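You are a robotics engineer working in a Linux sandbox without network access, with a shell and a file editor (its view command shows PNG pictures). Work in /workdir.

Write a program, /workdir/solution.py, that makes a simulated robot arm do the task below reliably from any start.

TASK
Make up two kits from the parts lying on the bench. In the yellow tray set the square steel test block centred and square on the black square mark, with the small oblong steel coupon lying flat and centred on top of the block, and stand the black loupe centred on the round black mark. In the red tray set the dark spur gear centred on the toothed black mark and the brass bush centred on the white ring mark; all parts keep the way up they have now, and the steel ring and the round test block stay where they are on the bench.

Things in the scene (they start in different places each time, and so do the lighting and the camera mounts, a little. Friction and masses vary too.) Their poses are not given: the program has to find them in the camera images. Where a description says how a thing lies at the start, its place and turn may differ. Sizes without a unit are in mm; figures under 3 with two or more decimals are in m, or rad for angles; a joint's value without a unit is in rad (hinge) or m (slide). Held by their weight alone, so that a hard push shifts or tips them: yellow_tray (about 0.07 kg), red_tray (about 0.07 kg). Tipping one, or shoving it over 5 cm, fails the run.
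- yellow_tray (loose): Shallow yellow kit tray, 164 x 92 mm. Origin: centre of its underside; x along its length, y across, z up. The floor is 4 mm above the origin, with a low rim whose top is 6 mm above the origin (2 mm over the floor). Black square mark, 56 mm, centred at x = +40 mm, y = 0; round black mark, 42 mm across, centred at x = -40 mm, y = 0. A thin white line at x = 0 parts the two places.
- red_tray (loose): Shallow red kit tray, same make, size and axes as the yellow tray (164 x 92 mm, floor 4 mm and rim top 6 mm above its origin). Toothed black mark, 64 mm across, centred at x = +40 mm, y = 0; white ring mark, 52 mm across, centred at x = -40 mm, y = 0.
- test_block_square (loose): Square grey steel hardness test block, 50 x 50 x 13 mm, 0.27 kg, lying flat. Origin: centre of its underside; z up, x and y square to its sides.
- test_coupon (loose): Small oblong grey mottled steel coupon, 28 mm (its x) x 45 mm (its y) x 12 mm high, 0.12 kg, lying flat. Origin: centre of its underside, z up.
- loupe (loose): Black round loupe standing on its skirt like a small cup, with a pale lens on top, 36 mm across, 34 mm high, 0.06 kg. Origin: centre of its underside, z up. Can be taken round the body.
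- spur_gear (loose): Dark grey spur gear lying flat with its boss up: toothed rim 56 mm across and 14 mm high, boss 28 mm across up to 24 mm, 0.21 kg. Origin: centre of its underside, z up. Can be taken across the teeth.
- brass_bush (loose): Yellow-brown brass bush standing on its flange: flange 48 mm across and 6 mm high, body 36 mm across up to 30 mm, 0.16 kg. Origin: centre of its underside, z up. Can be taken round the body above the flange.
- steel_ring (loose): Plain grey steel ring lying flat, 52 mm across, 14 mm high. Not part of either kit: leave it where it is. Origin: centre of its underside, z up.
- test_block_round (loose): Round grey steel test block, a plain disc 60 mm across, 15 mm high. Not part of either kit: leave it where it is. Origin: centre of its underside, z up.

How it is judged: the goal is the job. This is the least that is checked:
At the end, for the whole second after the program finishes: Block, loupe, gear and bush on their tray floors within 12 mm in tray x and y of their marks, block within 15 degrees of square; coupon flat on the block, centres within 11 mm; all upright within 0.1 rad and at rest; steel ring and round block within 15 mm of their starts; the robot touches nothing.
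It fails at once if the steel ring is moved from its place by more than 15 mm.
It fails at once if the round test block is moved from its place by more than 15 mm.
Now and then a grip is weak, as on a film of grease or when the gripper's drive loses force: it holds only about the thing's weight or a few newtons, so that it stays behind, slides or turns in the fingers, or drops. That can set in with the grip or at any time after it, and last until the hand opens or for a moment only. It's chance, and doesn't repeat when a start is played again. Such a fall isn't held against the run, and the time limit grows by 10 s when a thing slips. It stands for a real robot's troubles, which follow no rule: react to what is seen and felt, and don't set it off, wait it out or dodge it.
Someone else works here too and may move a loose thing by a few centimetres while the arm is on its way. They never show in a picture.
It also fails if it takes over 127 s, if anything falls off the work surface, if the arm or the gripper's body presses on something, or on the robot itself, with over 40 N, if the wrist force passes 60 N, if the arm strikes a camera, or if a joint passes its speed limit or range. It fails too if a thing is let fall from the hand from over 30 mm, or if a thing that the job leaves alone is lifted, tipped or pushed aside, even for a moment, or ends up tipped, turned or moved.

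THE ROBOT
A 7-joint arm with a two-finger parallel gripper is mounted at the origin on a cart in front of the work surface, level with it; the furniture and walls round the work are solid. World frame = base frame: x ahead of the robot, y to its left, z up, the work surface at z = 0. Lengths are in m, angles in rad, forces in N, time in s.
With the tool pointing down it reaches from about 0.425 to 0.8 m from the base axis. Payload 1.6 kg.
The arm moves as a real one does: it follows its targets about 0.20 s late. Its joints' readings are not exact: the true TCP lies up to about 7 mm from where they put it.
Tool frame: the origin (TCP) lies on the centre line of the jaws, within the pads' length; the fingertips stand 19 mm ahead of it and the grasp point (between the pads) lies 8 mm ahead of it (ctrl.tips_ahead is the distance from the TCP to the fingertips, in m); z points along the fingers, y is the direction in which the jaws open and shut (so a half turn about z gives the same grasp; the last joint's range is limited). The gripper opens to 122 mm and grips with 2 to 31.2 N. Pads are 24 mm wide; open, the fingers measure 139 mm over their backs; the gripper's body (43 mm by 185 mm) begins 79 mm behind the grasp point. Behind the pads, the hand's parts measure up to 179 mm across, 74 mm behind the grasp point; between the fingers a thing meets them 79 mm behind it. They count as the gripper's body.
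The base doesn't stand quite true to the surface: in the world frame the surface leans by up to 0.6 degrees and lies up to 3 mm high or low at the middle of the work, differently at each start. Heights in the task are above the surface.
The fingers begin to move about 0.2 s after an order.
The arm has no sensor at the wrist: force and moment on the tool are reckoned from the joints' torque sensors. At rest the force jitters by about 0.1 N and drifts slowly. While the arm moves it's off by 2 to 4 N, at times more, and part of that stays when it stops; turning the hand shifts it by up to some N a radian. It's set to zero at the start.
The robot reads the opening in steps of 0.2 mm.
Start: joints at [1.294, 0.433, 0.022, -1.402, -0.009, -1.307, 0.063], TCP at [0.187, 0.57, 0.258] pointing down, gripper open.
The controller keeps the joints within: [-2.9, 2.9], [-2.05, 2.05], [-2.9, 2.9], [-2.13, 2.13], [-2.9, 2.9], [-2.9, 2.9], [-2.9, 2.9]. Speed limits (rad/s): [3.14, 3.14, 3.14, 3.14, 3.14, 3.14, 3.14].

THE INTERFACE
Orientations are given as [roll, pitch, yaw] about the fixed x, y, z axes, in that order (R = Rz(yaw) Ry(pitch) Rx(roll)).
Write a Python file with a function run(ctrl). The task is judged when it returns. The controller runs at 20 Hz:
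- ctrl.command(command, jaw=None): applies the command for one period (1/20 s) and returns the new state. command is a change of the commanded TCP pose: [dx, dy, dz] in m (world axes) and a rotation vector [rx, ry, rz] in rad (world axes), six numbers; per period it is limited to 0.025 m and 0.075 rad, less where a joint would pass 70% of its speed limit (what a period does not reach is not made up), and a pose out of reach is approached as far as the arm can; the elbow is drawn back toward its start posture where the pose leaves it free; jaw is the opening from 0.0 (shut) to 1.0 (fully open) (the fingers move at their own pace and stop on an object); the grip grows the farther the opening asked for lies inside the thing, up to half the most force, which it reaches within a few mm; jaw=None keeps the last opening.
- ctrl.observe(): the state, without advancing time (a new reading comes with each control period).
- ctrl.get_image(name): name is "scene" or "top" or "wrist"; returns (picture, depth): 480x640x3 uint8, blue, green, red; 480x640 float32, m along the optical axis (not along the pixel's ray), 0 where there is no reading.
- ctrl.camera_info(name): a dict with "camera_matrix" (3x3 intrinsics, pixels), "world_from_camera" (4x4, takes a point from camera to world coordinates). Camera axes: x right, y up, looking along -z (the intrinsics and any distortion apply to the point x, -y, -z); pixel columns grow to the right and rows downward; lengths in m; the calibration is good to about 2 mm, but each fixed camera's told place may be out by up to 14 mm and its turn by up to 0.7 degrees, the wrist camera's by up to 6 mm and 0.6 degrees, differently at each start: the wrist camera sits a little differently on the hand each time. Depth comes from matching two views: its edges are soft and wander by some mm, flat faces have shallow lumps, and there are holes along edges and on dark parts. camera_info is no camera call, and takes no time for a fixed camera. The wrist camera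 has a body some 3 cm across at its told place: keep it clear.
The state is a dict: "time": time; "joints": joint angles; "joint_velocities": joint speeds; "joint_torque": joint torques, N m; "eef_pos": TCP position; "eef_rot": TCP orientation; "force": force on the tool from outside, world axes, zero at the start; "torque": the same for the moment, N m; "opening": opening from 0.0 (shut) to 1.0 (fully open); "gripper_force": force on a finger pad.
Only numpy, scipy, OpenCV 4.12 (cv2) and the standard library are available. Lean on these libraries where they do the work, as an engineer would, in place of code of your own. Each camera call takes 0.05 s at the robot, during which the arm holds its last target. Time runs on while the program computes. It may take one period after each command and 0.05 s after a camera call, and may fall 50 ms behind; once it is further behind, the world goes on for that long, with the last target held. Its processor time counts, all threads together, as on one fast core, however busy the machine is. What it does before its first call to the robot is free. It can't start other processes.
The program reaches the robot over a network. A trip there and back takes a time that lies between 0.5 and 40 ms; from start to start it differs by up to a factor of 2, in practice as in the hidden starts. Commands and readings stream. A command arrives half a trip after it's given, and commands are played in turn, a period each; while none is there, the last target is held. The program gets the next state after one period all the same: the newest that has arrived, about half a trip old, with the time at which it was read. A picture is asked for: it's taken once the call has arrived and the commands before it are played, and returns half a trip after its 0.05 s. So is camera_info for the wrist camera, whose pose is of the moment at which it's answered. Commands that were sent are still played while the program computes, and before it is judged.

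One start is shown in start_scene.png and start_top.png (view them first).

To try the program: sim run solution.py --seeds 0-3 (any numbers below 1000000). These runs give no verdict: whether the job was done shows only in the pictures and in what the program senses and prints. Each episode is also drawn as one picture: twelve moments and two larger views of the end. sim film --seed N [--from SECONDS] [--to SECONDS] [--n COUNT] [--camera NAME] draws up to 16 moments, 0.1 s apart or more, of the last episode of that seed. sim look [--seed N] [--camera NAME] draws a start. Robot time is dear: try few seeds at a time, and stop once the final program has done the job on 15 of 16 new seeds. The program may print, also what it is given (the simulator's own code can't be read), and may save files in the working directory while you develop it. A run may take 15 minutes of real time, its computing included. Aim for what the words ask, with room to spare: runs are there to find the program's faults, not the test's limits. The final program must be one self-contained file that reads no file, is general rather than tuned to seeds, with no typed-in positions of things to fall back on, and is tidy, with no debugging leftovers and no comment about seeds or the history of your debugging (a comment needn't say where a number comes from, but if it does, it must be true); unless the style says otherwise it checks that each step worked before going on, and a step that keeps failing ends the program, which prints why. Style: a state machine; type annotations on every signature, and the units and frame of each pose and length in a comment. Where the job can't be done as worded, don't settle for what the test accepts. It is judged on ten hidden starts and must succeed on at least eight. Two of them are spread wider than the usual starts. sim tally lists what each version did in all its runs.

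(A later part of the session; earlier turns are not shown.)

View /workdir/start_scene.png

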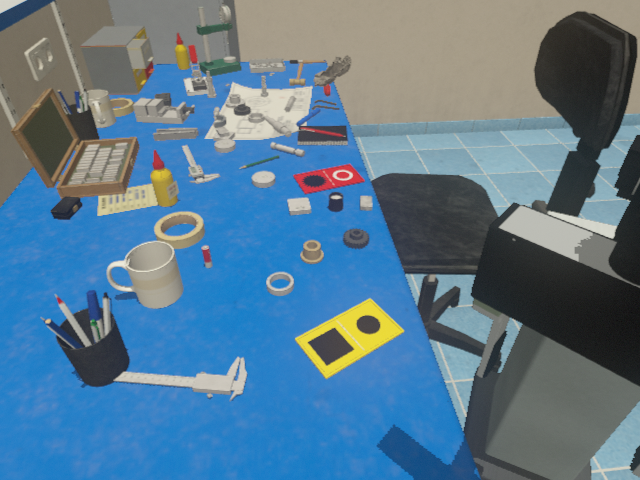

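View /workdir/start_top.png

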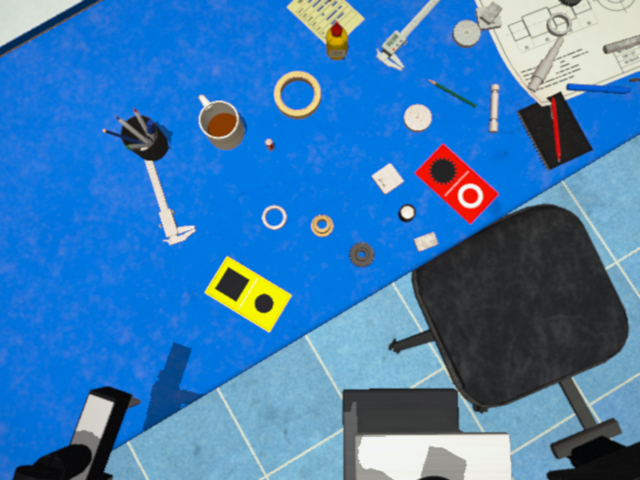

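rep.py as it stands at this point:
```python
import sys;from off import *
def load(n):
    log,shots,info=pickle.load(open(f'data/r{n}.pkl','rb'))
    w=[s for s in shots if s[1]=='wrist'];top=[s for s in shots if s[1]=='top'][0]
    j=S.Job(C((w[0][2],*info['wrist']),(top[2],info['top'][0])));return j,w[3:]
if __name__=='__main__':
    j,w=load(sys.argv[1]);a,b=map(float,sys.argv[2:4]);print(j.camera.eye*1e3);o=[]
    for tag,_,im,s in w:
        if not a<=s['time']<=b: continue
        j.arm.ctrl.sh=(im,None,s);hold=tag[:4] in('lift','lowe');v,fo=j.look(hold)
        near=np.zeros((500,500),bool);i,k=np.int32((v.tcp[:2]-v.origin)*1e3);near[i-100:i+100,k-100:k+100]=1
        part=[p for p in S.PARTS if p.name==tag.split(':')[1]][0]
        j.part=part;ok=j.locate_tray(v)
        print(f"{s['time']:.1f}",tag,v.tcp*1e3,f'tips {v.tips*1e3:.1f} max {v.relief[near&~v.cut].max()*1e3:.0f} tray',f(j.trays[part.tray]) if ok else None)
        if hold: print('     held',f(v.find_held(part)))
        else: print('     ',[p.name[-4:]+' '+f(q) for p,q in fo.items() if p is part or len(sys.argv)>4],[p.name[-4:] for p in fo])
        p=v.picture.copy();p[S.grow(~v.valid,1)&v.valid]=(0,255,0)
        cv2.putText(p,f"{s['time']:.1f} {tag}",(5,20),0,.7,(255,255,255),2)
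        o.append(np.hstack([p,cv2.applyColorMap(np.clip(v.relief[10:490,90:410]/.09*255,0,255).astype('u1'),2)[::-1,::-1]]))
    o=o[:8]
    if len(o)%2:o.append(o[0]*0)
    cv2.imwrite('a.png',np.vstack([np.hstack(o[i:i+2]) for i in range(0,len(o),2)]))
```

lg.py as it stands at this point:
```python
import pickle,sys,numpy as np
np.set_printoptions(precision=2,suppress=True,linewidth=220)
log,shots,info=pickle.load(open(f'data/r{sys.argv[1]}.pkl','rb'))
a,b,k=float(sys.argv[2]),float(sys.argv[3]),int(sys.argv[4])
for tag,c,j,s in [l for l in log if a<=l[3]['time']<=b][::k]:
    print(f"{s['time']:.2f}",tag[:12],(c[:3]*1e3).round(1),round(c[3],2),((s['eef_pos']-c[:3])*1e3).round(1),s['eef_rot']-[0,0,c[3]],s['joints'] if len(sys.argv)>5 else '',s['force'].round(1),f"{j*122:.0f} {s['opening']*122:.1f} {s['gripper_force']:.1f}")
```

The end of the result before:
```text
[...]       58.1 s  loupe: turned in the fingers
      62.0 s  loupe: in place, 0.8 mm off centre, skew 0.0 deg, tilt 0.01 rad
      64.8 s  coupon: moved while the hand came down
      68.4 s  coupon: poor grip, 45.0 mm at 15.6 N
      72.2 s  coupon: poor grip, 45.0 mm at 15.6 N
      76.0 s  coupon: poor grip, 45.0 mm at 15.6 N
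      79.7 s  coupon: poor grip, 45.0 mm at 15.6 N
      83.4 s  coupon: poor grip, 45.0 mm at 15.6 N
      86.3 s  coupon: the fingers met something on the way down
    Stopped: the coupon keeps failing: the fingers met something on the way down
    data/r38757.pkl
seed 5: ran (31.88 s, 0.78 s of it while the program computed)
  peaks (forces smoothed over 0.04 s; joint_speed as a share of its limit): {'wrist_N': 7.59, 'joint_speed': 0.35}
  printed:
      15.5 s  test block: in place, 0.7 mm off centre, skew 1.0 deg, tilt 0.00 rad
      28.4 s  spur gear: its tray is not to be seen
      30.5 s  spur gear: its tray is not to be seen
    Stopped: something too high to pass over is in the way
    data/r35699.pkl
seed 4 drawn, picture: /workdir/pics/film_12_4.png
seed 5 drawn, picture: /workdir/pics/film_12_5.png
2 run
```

```bash
cd /workdir; python3 rep.py 35699 0 19;  python3 rep.py 35699 19 40; python3 lg.py 35699 7.5 15 2
```

View /workdir/a.png

```bash
cd /workdir; sim film --seed 4 --from 44 --to 66 --n 16 --camera wrist; ls -l data
```

```text
[  79.4   -6.2 -134.1]
3.3 search:test block [545.3 156.7 178.6] tips 159.8 max 30 tray [633.6  45.6] y414.0 b0.0 t0.000
      [] ['upon', 'gear', 'bush']
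4.6 search:test block [642.1 237.4 178.4] tips 158.6 max 24 tray [631.1  44.6] y413.0 b0.0 t0.000
      ['lock [659.7 250.2] y60.8 b-0.2 t0.005'] ['lock', 'gear', 'upon']
5.9 approach:test block [660.5 250.1  90.3] tips 71.1 max 49 tray None
      ['lock [659.3 250.9] y150.6 b-0.0 t0.003'] ['gear', 'lock']
7.0 approach:test block [659.2 251.2  44.4] tips 25.2 max 24 tray None
      ['lock [659.2 251.3] y150.3 b-0.0 t0.003'] ['gear', 'lock']
9.3 lift:test block [658.5 251.6  68. ] tips 48.3 max 60 tray None
     held [658.1 251.6] y150.5 b46.4 t0.004
10.9 lower:test block [651.3  71.6  69.8] tips 51.9 max 64 tray [632.5  44.8] y413.3 b0.0 t0.000
     held [651.3  71.7] y143.1 b50.0 t0.001
12.3 lower:test block [656.6  76.7  27.7] tips 10.2 max 22 tray [632.5  44. ] y413.7 b0.0 t0.000
     held [656.5  76.7] y144.0 b8.3 t0.005
15.5 inspect:test block [608.9  11.5 106.6] tips 89.1 max 34 tray [632.5  46. ] y414.5 b0.0 t0.000
      ['lock [655.1  78.2] y55.5 b3.9 t0.003'] ['lock', 'upon']
17.4 approach:spur gear [573.4 299.7  87.9] tips 68.4 max 24 tray [426.9 495.1] y406.7 b0.0 t0.000
      ['gear [574. 301.] y90.0 b-0.4 t0.002'] ['gear']
18.2 approach:spur gear [574.3 301.2  55.4] tips 35.9 max 24 tray None
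      ['gear [574.2 301.3] y29.7 b-0.3 t0.010'] ['gear']
[  79.4   -6.2 -134.1]
20.9 lift:spur gear [573.3 300.8  68.5] tips 48.4 max 71 tray [426.7 494.9] y406.9 b0.0 t0.000
     held [573.5 300.5] y90.0 b46.3 t0.001
22.8 lower:spur gear [457.7 515.4  69.9] tips 48.2 max 71 tray [424.6 493.2] y406.1 b0.0 t0.000
     held [457.5 515. ] y180.0 b46.0 t0.009
24.1 lower:spur gear [452.6 522.4  32.2] tips 10.8 max 33 tray [424.9 492.6] y406.7 b0.0 t0.000
     held [452. 522.] y90.0 b8.6 t0.009
27.0 inspect:spur gear [396.6 466.3 110.9] tips 89.5 max 113 tray None
      [] []
28.4 inspect:spur gear [414.9 452.2 180.8] tips 158.7 max 182 tray None
      [] []
29.2 inspect:spur gear [412.1 454.7 213.1] tips 190.8 max 214 tray None
      [] []
30.5 inspect:spur gear [395.4 464.8 250. ] tips 227.5 max 251 tray None
      [] []
7.51 grasp:test b [659.1 251.1  24.9] 1.05 [-0.1  0.1  7.7] [-3.14  0.    0.  ]  [1.5 0.5 2. ] 68 68.0 0.0
7.61 grasp:test b [659.1 251.2  22. ] 1.05 [-0.2  0.1  5.6] [-3.14  0.    0.  ]  [ 1.1 -0.6  2. ] 68 68.0 0.0
7.71 grasp:test b [659.1 251.2  21.6] 1.05 [-0.3  0.1  2.3] [-3.14  0.   -0.  ]  [ 0.6 -1.4  2.1] 68 68.0 0.0
7.81 grasp:test b [659.1 251.2  21.6] 1.05 [-0.2  0.2  0.6] [-3.14  0.   -0.  ]  [ 0.5 -0.2  1.9] 68 68.0 0.0
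7.91 grasp:test b [659.1 251.2  21.6] 1.05 [-0.1  0.2  0. ] [-3.14 -0.   -0.  ]  [ 0.4 -0.8  2. ] 40 68.0 0.0
8.01 grasp:test b [659.1 251.2  21.6] 1.05 [-0.1  0.2 -0.2] [ 3.14 -0.   -0.  ]  [ 0.7 -0.4  1.9] 40 68.0 0.0
8.11 grasp:test b [659.1 251.2  21.6] 1.05 [-0.1  0.2 -0.3] [ 3.14 -0.   -0.  ]  [ 0.7 -0.   2.2] 40 65.7 0.0
8.21 grasp:test b [659.1 251.2  21.6] 1.05 [-0.1  0.1 -0.4] [ 3.14  0.   -0.  ]  [ 1.  -0.4  2.1] 40 50.1 12.4
8.31 grasp:test b [659.1 251.2  21.6] 1.05 [-0.1  0.1 -0.4] [ 3.14 -0.   -0.  ]  [ 0.7 -0.2  2.2] 40 50.1 15.5
8.41 lift:test bl [659.1 251.2  22.3] 1.05 [-0.1  0.1 -1.1] [ 3.14 -0.   -0.  ]  [ 1.  -0.2  2.3] 40 50.1 15.5
8.51 lift:test bl [659.1 251.2  27.6] 1.05 [-0.1  0.1 -6.5] [ 3.14 -0.   -0.  ]  [ 1.4 -0.   1.9] 40 50.1 15.5
8.61 lift:test bl [659.1 251.2  37.1] 1.05 [ -2.   -0.6 -15.9] [-3.14  0.01 -0.  ]  [ 1.9 -0.5  2.1] 40 50.1 15.5
8.71 lift:test bl [659.1 251.2  48.5] 1.05 [ -5.6  -1.7 -26.5] [-3.13  0.01 -0.  ]  [ 2.2 -0.4 -2. ] 40 50.1 15.5
8.81 lift:test bl [659.1 251.2  59.2] 1.05 [ -7.5  -2.6 -28.3] [-3.12  0.02 -0.  ]  [-0.  -1.2 -2.1] 40 50.1 15.5
8.91 lift:test bl [659.1 251.2  66.8] 1.05 [ -1.5  -0.7 -21. ] [-3.14  0.01 -0.  ]  [ 1.  -1.5 -2.6] 40 50.1 15.5
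9.01 lift:test bl [659.1 251.2  69.6] 1.05 [ -0.4   0.2 -11.3] [-3.14  0.   -0.  ]  [ 0.2 -0.6 -1. ] 40 50.1 15.5
9.11 lift:test bl [659.1 251.2  69.6] 1.05 [ 0.1 -0.2 -5. ] [ 3.14  0.   -0.  ]  [ 2.2  0.4 -1.2] 40 50.1 15.5
9.21 lift:test bl [659.1 251.2  69.6] 1.05 [-0.3  0.2 -2.5] [-3.14 -0.   -0.  ]  [ 2.1 -0.1 -0.9] 40 50.1 15.5
9.44 carry:test b [659.1 251.2  69.6] 1.05 [-0.5  0.5 -1.1] [-3.14  0.   -0.  ]  [ 1.6 -0.5 -0.4] 40 50.1 15.5
9.54 carry:test b [659.  247.8  69.6] 1.05 [-0.2  3.5 -0.9] [-3.14  0.   -0.  ]  [ 1.5 -1.  -0.8] 40 50.1 15.5
9.64 carry:test b [658.6 237.9  69.6] 1.04 [ 0.4 13.1  0.1] [ 3.14 -0.    0.01]  [ 1.4 -0.3 -1. ] 40 50.1 15.5
9.74 carry:test b [658.  222.3  69.7] 1.03 [ 2.  25.4  1.8] [ 3.14 -0.01  0.02]  [ 2.   1.4 -1.2] 40 50.1 15.5
9.84 carry:test b [657.2 202.1  69.7] 1.02 [ 1.6 32.1  1.1] [ 3.14 -0.    0.02]  [ 0.9  0.5 -1.1] 40 50.1 15.5
9.94 carry:test b [656.3 178.8  69.8] 1.0 [ 2.  35.6  0.4] [ 3.14 -0.    0.02]  [ 1.6  0.7 -1. ] 40 50.1 15.5
10.04 carry:test b [655.4 154.1  69.9] 0.98 [ 2.4 37.9  0.2] [ 3.14 -0.    0.02]  [ 1.8  0.9 -1.1] 40 50.1 15.5
10.14 carry:test b [654.5 129.9  70. ] 0.96 [ 2.5 38.   0.1] [ 3.14 -0.    0.02]  [ 2.2  0.6 -1.7] 40 50.1 15.5
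10.24 carry:test b [653.6 107.9  70. ] 0.95 [ 2.4 35.7  0. ] [3.14 0.   0.02]  [ 0.6  0.1 -1.6] 40 50.1 15.5
10.34 carry:test b [652.9  89.9  70.1] 0.94 [ 2.2 30.8 -0.1] [3.14 0.   0.02]  [ 0.5 -0.2 -0.4] 40 50.1 15.5
10.44 carry:test b [652.4  77.   70.1] 0.93 [ 2.  22.6 -0.2] [3.14 0.   0.01]  [ 1.6  0.9 -0.4] 40 50.1 15.5
10.54 carry:test b [652.2  70.3  70.2] 0.92 [ 1.9 10.  -0.2] [ 3.14  0.   -0.  ]  [ 2.1 -1.5 -1.4] 40 50.1 15.5
10.64 carry:test b [652.2  69.5  70.2] 0.92 [ 0.5  1.2 -0.1] [ 3.14  0.   -0.01]  [ 1.3 -1.3 -0.5] 40 50.1 15.5
10.74 carry:test b [652.2  69.5  70.2] 0.92 [-1.1  1.2 -0.4] [-3.14  0.   -0.01]  [ 2.2 -0.6 -0.3] 40 50.1 15.5
10.97 lower:test b [652.2  69.5  70.2] 0.92 [-0.3  3.8 -0.4] [ 3.14 -0.    0.  ]  [ 1.8 -0.7 -0.6] 40 50.1 15.5
11.07 lower:test b [652.2  69.5  69.9] 0.92 [-0.1  5.6 -0.2] [ 3.14 -0.    0.  ]  [ 2.  -0.1 -0.7] 40 50.1 15.5
11.17 lower:test b [652.4  69.9  67.9] 0.92 [0.2 3.1 1.7] [ 3.14 -0.   -0.  ]  [ 1.7 -0.2 -1.2] 40 50.1 15.5
11.27 lower:test b [652.8  70.6  64. ] 0.92 [-0.1  0.3  5.5] [ 3.14 -0.   -0.  ]  [ 1.8 -0.7 -0.6] 40 50.1 15.5
11.37 lower:test b [653.4  71.5  58.6] 0.92 [-0.2 -0.8 10.3] [ 3.14 -0.   -0.  ]  [ 2.1  0.1 -1.8] 40 50.1 15.5
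11.47 lower:test b [654.   72.6  52.3] 0.92 [ 0.4 -1.3 15. ] [ 3.13 -0.01 -0.  ]  [ 1.2 -0.4  0.8] 40 50.1 15.5
11.57 lower:test b [654.7  73.8  45.7] 0.93 [ 0.3 -1.5 14.6] [ 3.14 -0.01 -0.01]  [ 1.5  0.1 -0.6] 40 50.1 15.5
11.67 lower:test b [655.4  74.9  39.4] 0.93 [-0.3 -2.4 12.9] [ 3.14 -0.   -0.01]  [ 1.2 -0.9  0.5] 40 50.1 15.5
11.77 lower:test b [655.9  75.8  34. ] 0.93 [-0.5 -2.9 10.5] [ 3.14 -0.   -0.01]  [-0.3 -1.  -0.9] 40 50.1 15.5
11.87 lower:test b [656.3  76.5  30.2] 0.93 [-0.5 -3.2  7.8] [ 3.14 -0.   -0.01]  [ 1.1 -0.8 -0.5] 40 50.1 15.5
11.97 lower:test b [656.5  76.9  28.1] 0.93 [-0.4 -2.9  4.8] [ 3.14  0.   -0.01]  [ 1.5 -0.1  0.8] 40 50.1 15.5
12.07 lower:test b [656.6  76.9  27.8] 0.93 [-0.2 -1.5  1.9] [-3.14 -0.   -0.01]  [ 1.8 -0.9 -1.1] 40 50.1 15.5
12.17 lower:test b [656.6  76.9  27.8] 0.93 [ 0.1 -0.6  0.4] [ 3.14 -0.   -0.01]  [ 1.6 -1.  -0.8] 40 50.1 15.5
12.39 release:test [656.6  76.9  27.8] 0.93 [ 0.   0.1 -0.3] [ 3.14 -0.   -0.  ]  [ 1.3 -1.  -0.8] 40 50.1 15.5
12.49 release:test [656.6  76.9  26.6] 0.93 [0.  0.2 0.8] [ 3.14 -0.   -0.  ]  [ 1.4 -0.8 -0.7] 40 50.1 15.5
12.59 release:test [656.6  76.9  25.4] 0.93 [-0.   0.2  1.3] [ 3.14 -0.   -0.  ]  [ 0.9 -1.2  0.3] 40 50.1 15.5
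12.69 release:test [656.6  76.9  24.2] 0.93 [-0.1  0.3  1.4] [ 3.14 -0.   -0.  ]  [ 1.2 -1.4  0.1] 40 50.1 15.5
12.79 release:test [656.6  76.9  23. ] 0.93 [-0.1  0.4  1.4] [ 3.14 -0.   -0.  ]  [ 0.5 -0.2  0.7] 40 50.1 15.5
12.89 release:test [656.6  76.9  21.8] 0.93 [-0.1  0.5  1.7] [-3.14  0.   -0.  ]  [ 1.1 -0.3  1. ] 40 50.1 15.5
12.99 release:test [656.6  76.9  20.6] 0.93 [-0.1  0.5  2.9] [-3.14  0.   -0.  ]  [ 1.2 -0.1  3.9] 40 50.1 15.5
13.09 release:test [656.6  76.9  19.4] 0.93 [-0.1  0.5  4. ] [-3.14  0.   -0.  ]  [-0.1 -0.1  7.3] 40 50.1 15.5
13.19 release:test [656.6  76.9  23.2] 0.93 [-0.1  0.5  0.2] [-3.14  0.   -0.  ]  [-0.4 -0.2  8.3] 62 50.1 15.5
13.29 release:test [656.6  76.9  23.2] 0.93 [-0.1  0.5  0.3] [-3.14  0.   -0.  ]  [-0.2 -0.3  8.2] 62 50.1 15.5
13.39 release:test [656.6  76.9  23.2] 0.93 [ 2.2 -0.1 -0.6] [ 3.14 -0.   -0.  ]  [ 1.8 -1.3  1.5] 62 58.2 0.0
13.49 release:test [656.6  76.9  23.2] 0.93 [ 0.3 -0.8 -0.9] [ 3.14  0.   -0.01]  [ 1.5 -0.4  1.8] 62 61.5 0.3
13.59 release:test [656.6  76.9  23.2] 0.93 [ 0.8 -0.6 -0.9] [ 3.14 -0.   -0.01]  [ 1.8 -0.4  2.5] 62 61.9 0.5
13.69 release:test [656.6  76.9  23.2] 0.93 [ 0.6 -0.2 -0.9] [ 3.14 -0.   -0.01]  [ 1.4 -1.4  1.8] 62 62.1 0.0
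13.79 release:test [656.6  76.9  28.3] 0.93 [ 0.2  0.4 -6. ] [ 3.14 -0.   -0.01]  [ 2.7 -0.1  1.1] 62 62.1 0.0
13.89 release:test [656.6  76.9  42. ] 0.93 [ -2.    0.9 -19.6] [-3.14  0.   -0.01]  [3.  0.1 1.7] 62 62.1 0.0
13.99 release:test [656.6  76.9  59.9] 0.93 [ -6.5   0.5 -32.8] [-3.13  0.01 -0.  ]  [ 2.3 -1.1  1.5] 62 62.1 0.0
14.09 release:test [656.6  76.9  76.4] 0.93 [ -5.2   0.8 -33. ] [-3.13  0.01 -0.  ]  [0.8 0.2 0.9] 62 62.1 0.0
14.19 release:test [656.6  76.9  86.1] 0.93 [ -0.7   1.8 -23.6] [-3.14  0.   -0.  ]  [ 1.5 -0.7  2. ] 62 62.1 0.0
14.29 inspect:test [655.6  75.6  87.9] 0.93 [  1.    2.8 -11.5] [ 3.14 -0.   -0.  ]  [ 1.8 -0.8  0.8] 122 62.1 0.0
14.39 inspect:test [648.3  65.7  90.9] 0.93 [ 7.2 11.3 -7.5] [ 3.14 -0.   -0.  ]  [1.4 0.1 0.6] 122 62.1 0.0
14.49 inspect:test [636.  49.  96.] 0.93 [17.3 22.9 -6.5] [ 3.14 -0.01  0.  ]  [2.3 0.9 2. ] 122 71.3 0.0
14.59 inspect:test [622.6  30.9 101.6] 0.93 [20.6 29.5 -8. ] [-3.14 -0.    0.  ]  [2.  1.2 0.7] 122 89.5 0.0
14.69 inspect:test [612.4  17.1 105.9] 0.93 [19.5 26.2 -6.9] [ 3.14 -0.   -0.  ]  [ 1.3 -1.1  1.9] 122 109.1 0.0
14.79 inspect:test [608.6  11.9 107.4] 0.93 [12.6 14.8 -3.4] [ 3.14 -0.   -0.  ]  [ 1.8 -0.1  1.7] 122 120.3 0.0
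14.89 inspect:test [608.6  11.9 107.4] 0.93 [ 4.9  0.8 -0.9] [-3.14  0.   -0.01]  [1.1 0.4 1.8] 122 121.8 0.0
14.99 inspect:test [608.6  11.9 107.4] 0.93 [ 1.6 -4.5 -0.1] [ 3.14  0.   -0.02]  [ 0.6 -1.3  2.3] 122 122.0 0.0
```

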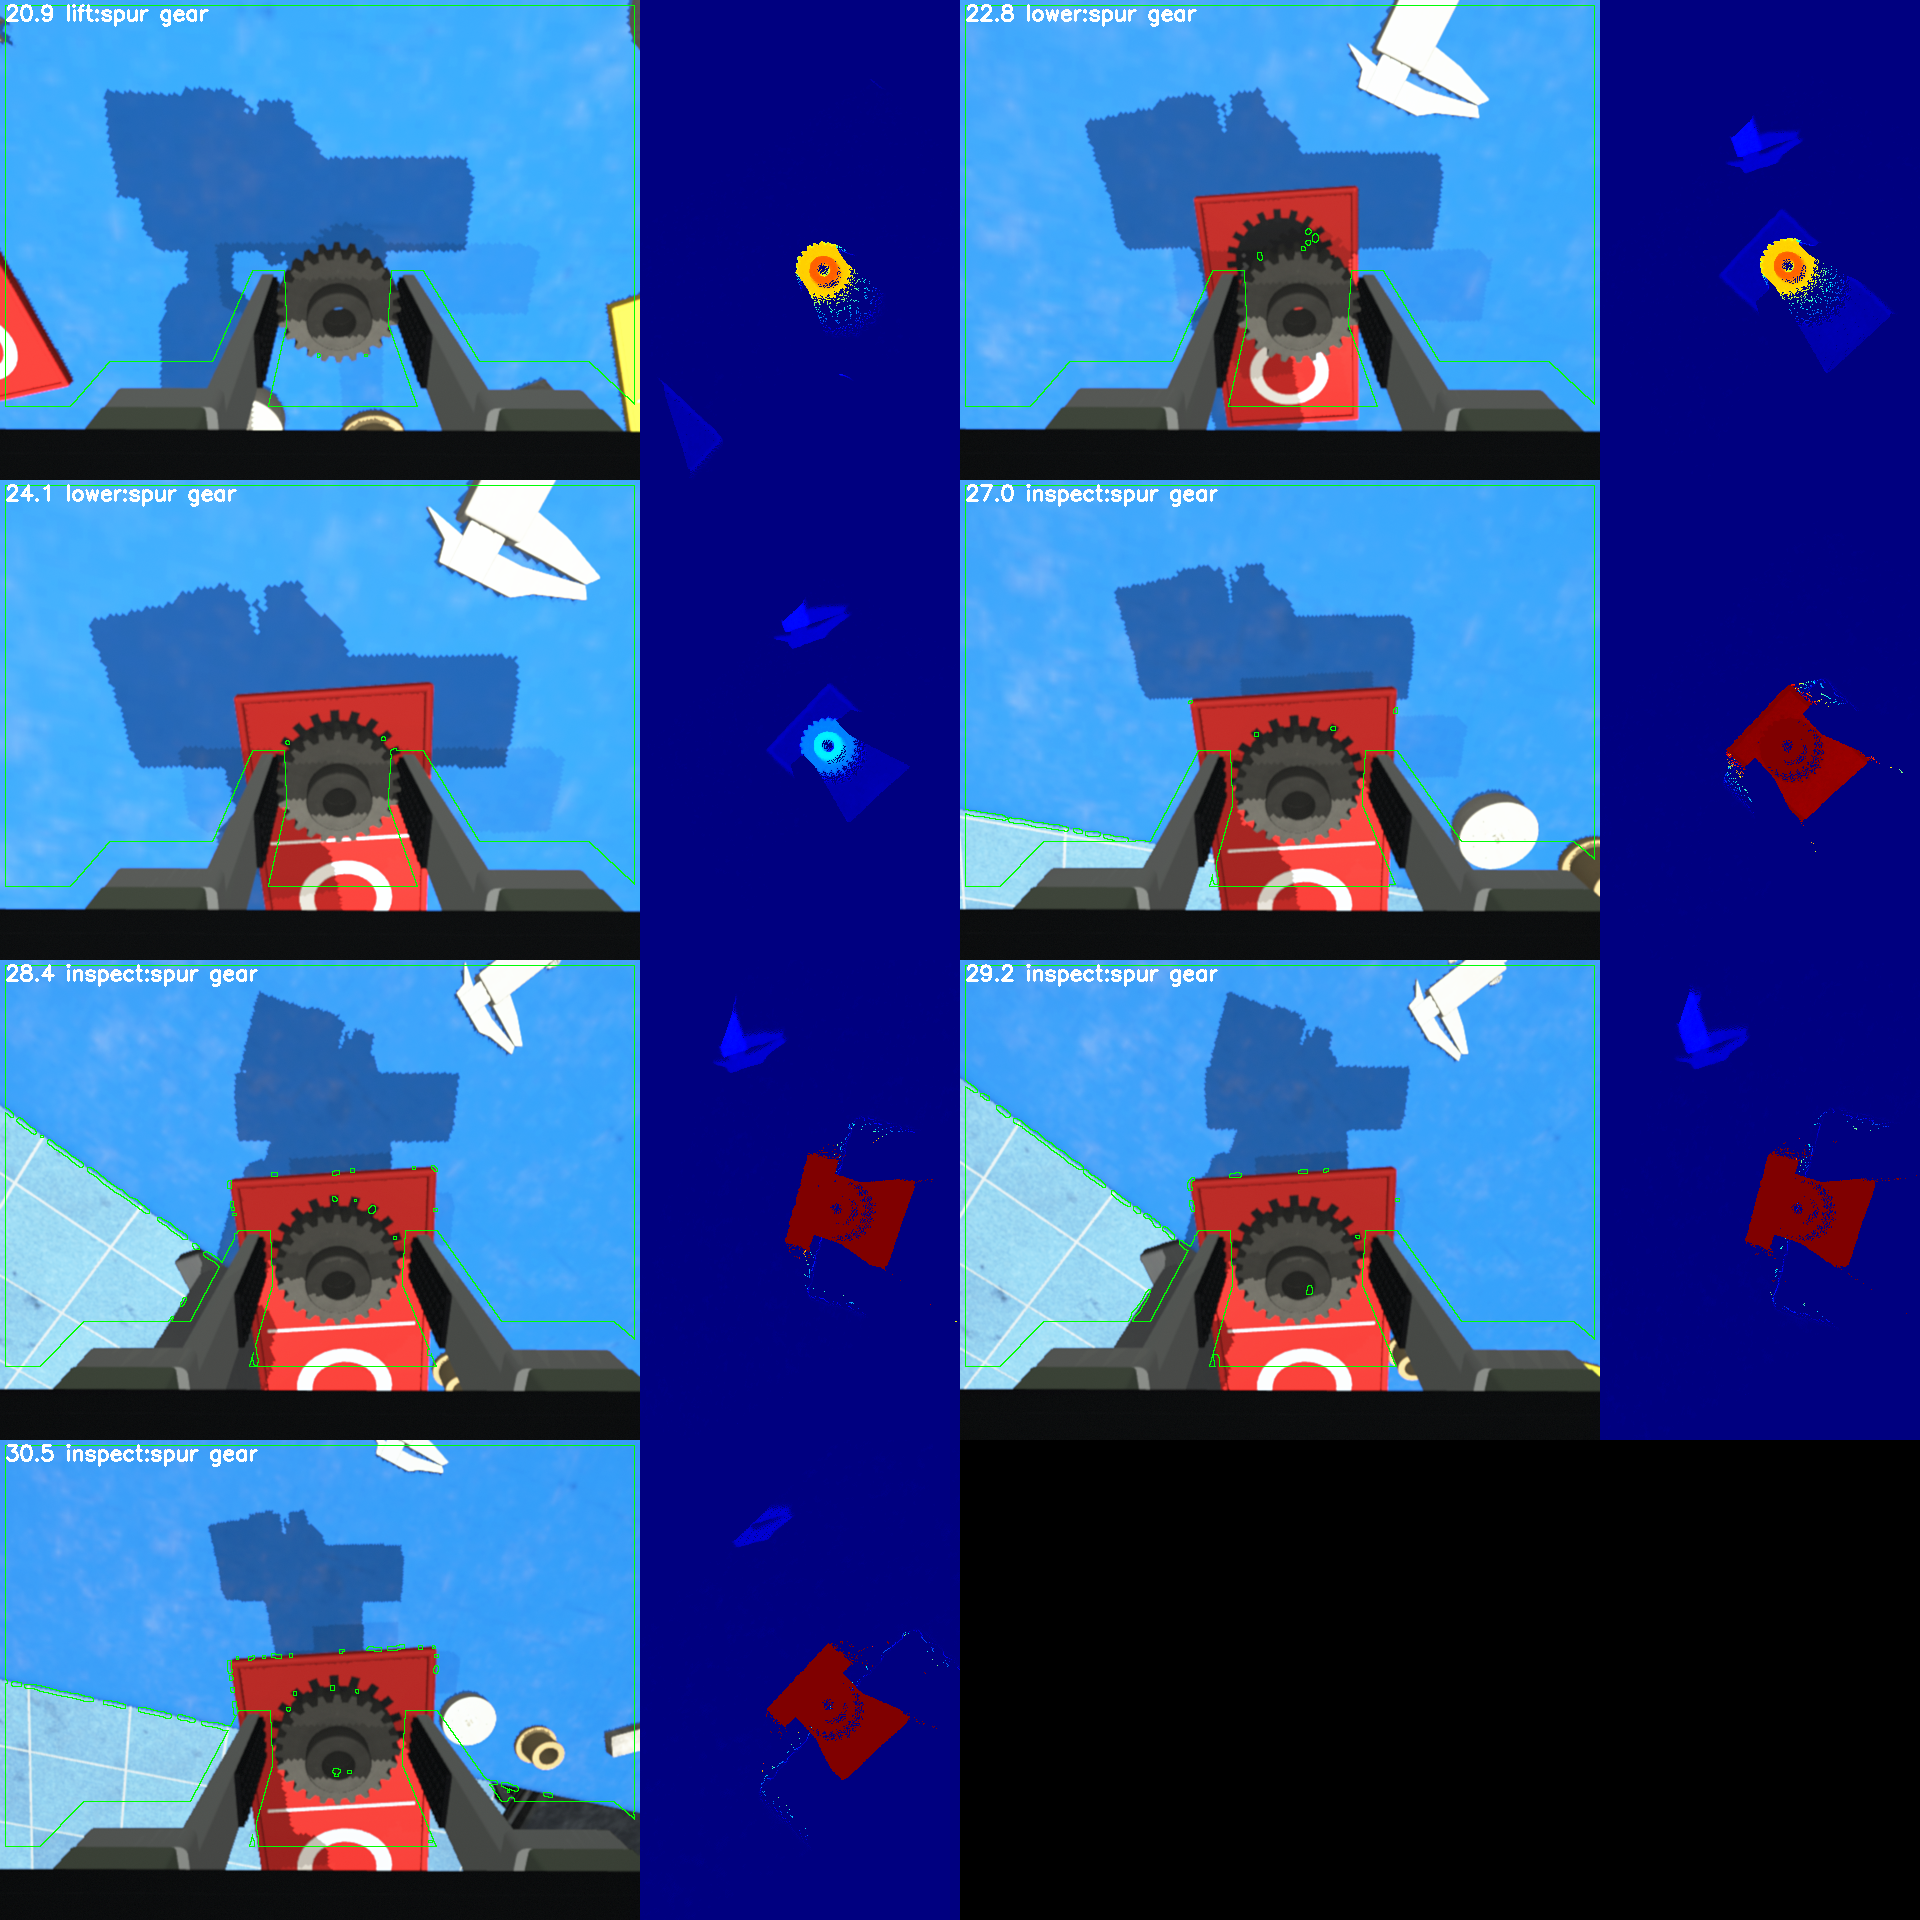

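```text
picture: /workdir/pics/part_0_4.png
total 246072
-rw-r--r-- 1 agent agent 28333705 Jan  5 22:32 p2.pkl
-rw-r--r-- 1 agent agent 45515680 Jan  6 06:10 r35699.pkl
-rw-r--r-- 1 agent agent 59376958 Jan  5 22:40 r37013.pkl
-rw-r--r-- 1 agent agent 67108864 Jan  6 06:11 r38757.pkl
-rw-r--r-- 1 agent agent  8603681 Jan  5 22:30 s0.pkl
-rw-r--r-- 1 agent agent  8603681 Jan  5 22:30 s1.pkl
-rw-r--r-- 1 agent agent  8603681 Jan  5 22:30 s2.pkl
-rw-r--r-- 1 agent agent  8603681 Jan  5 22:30 s3.pkl
-rw-r--r-- 1 agent agent  8603681 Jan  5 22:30 s4.pkl
-rw-r--r-- 1 agent agent  8603681 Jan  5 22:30 s5.pkl
```

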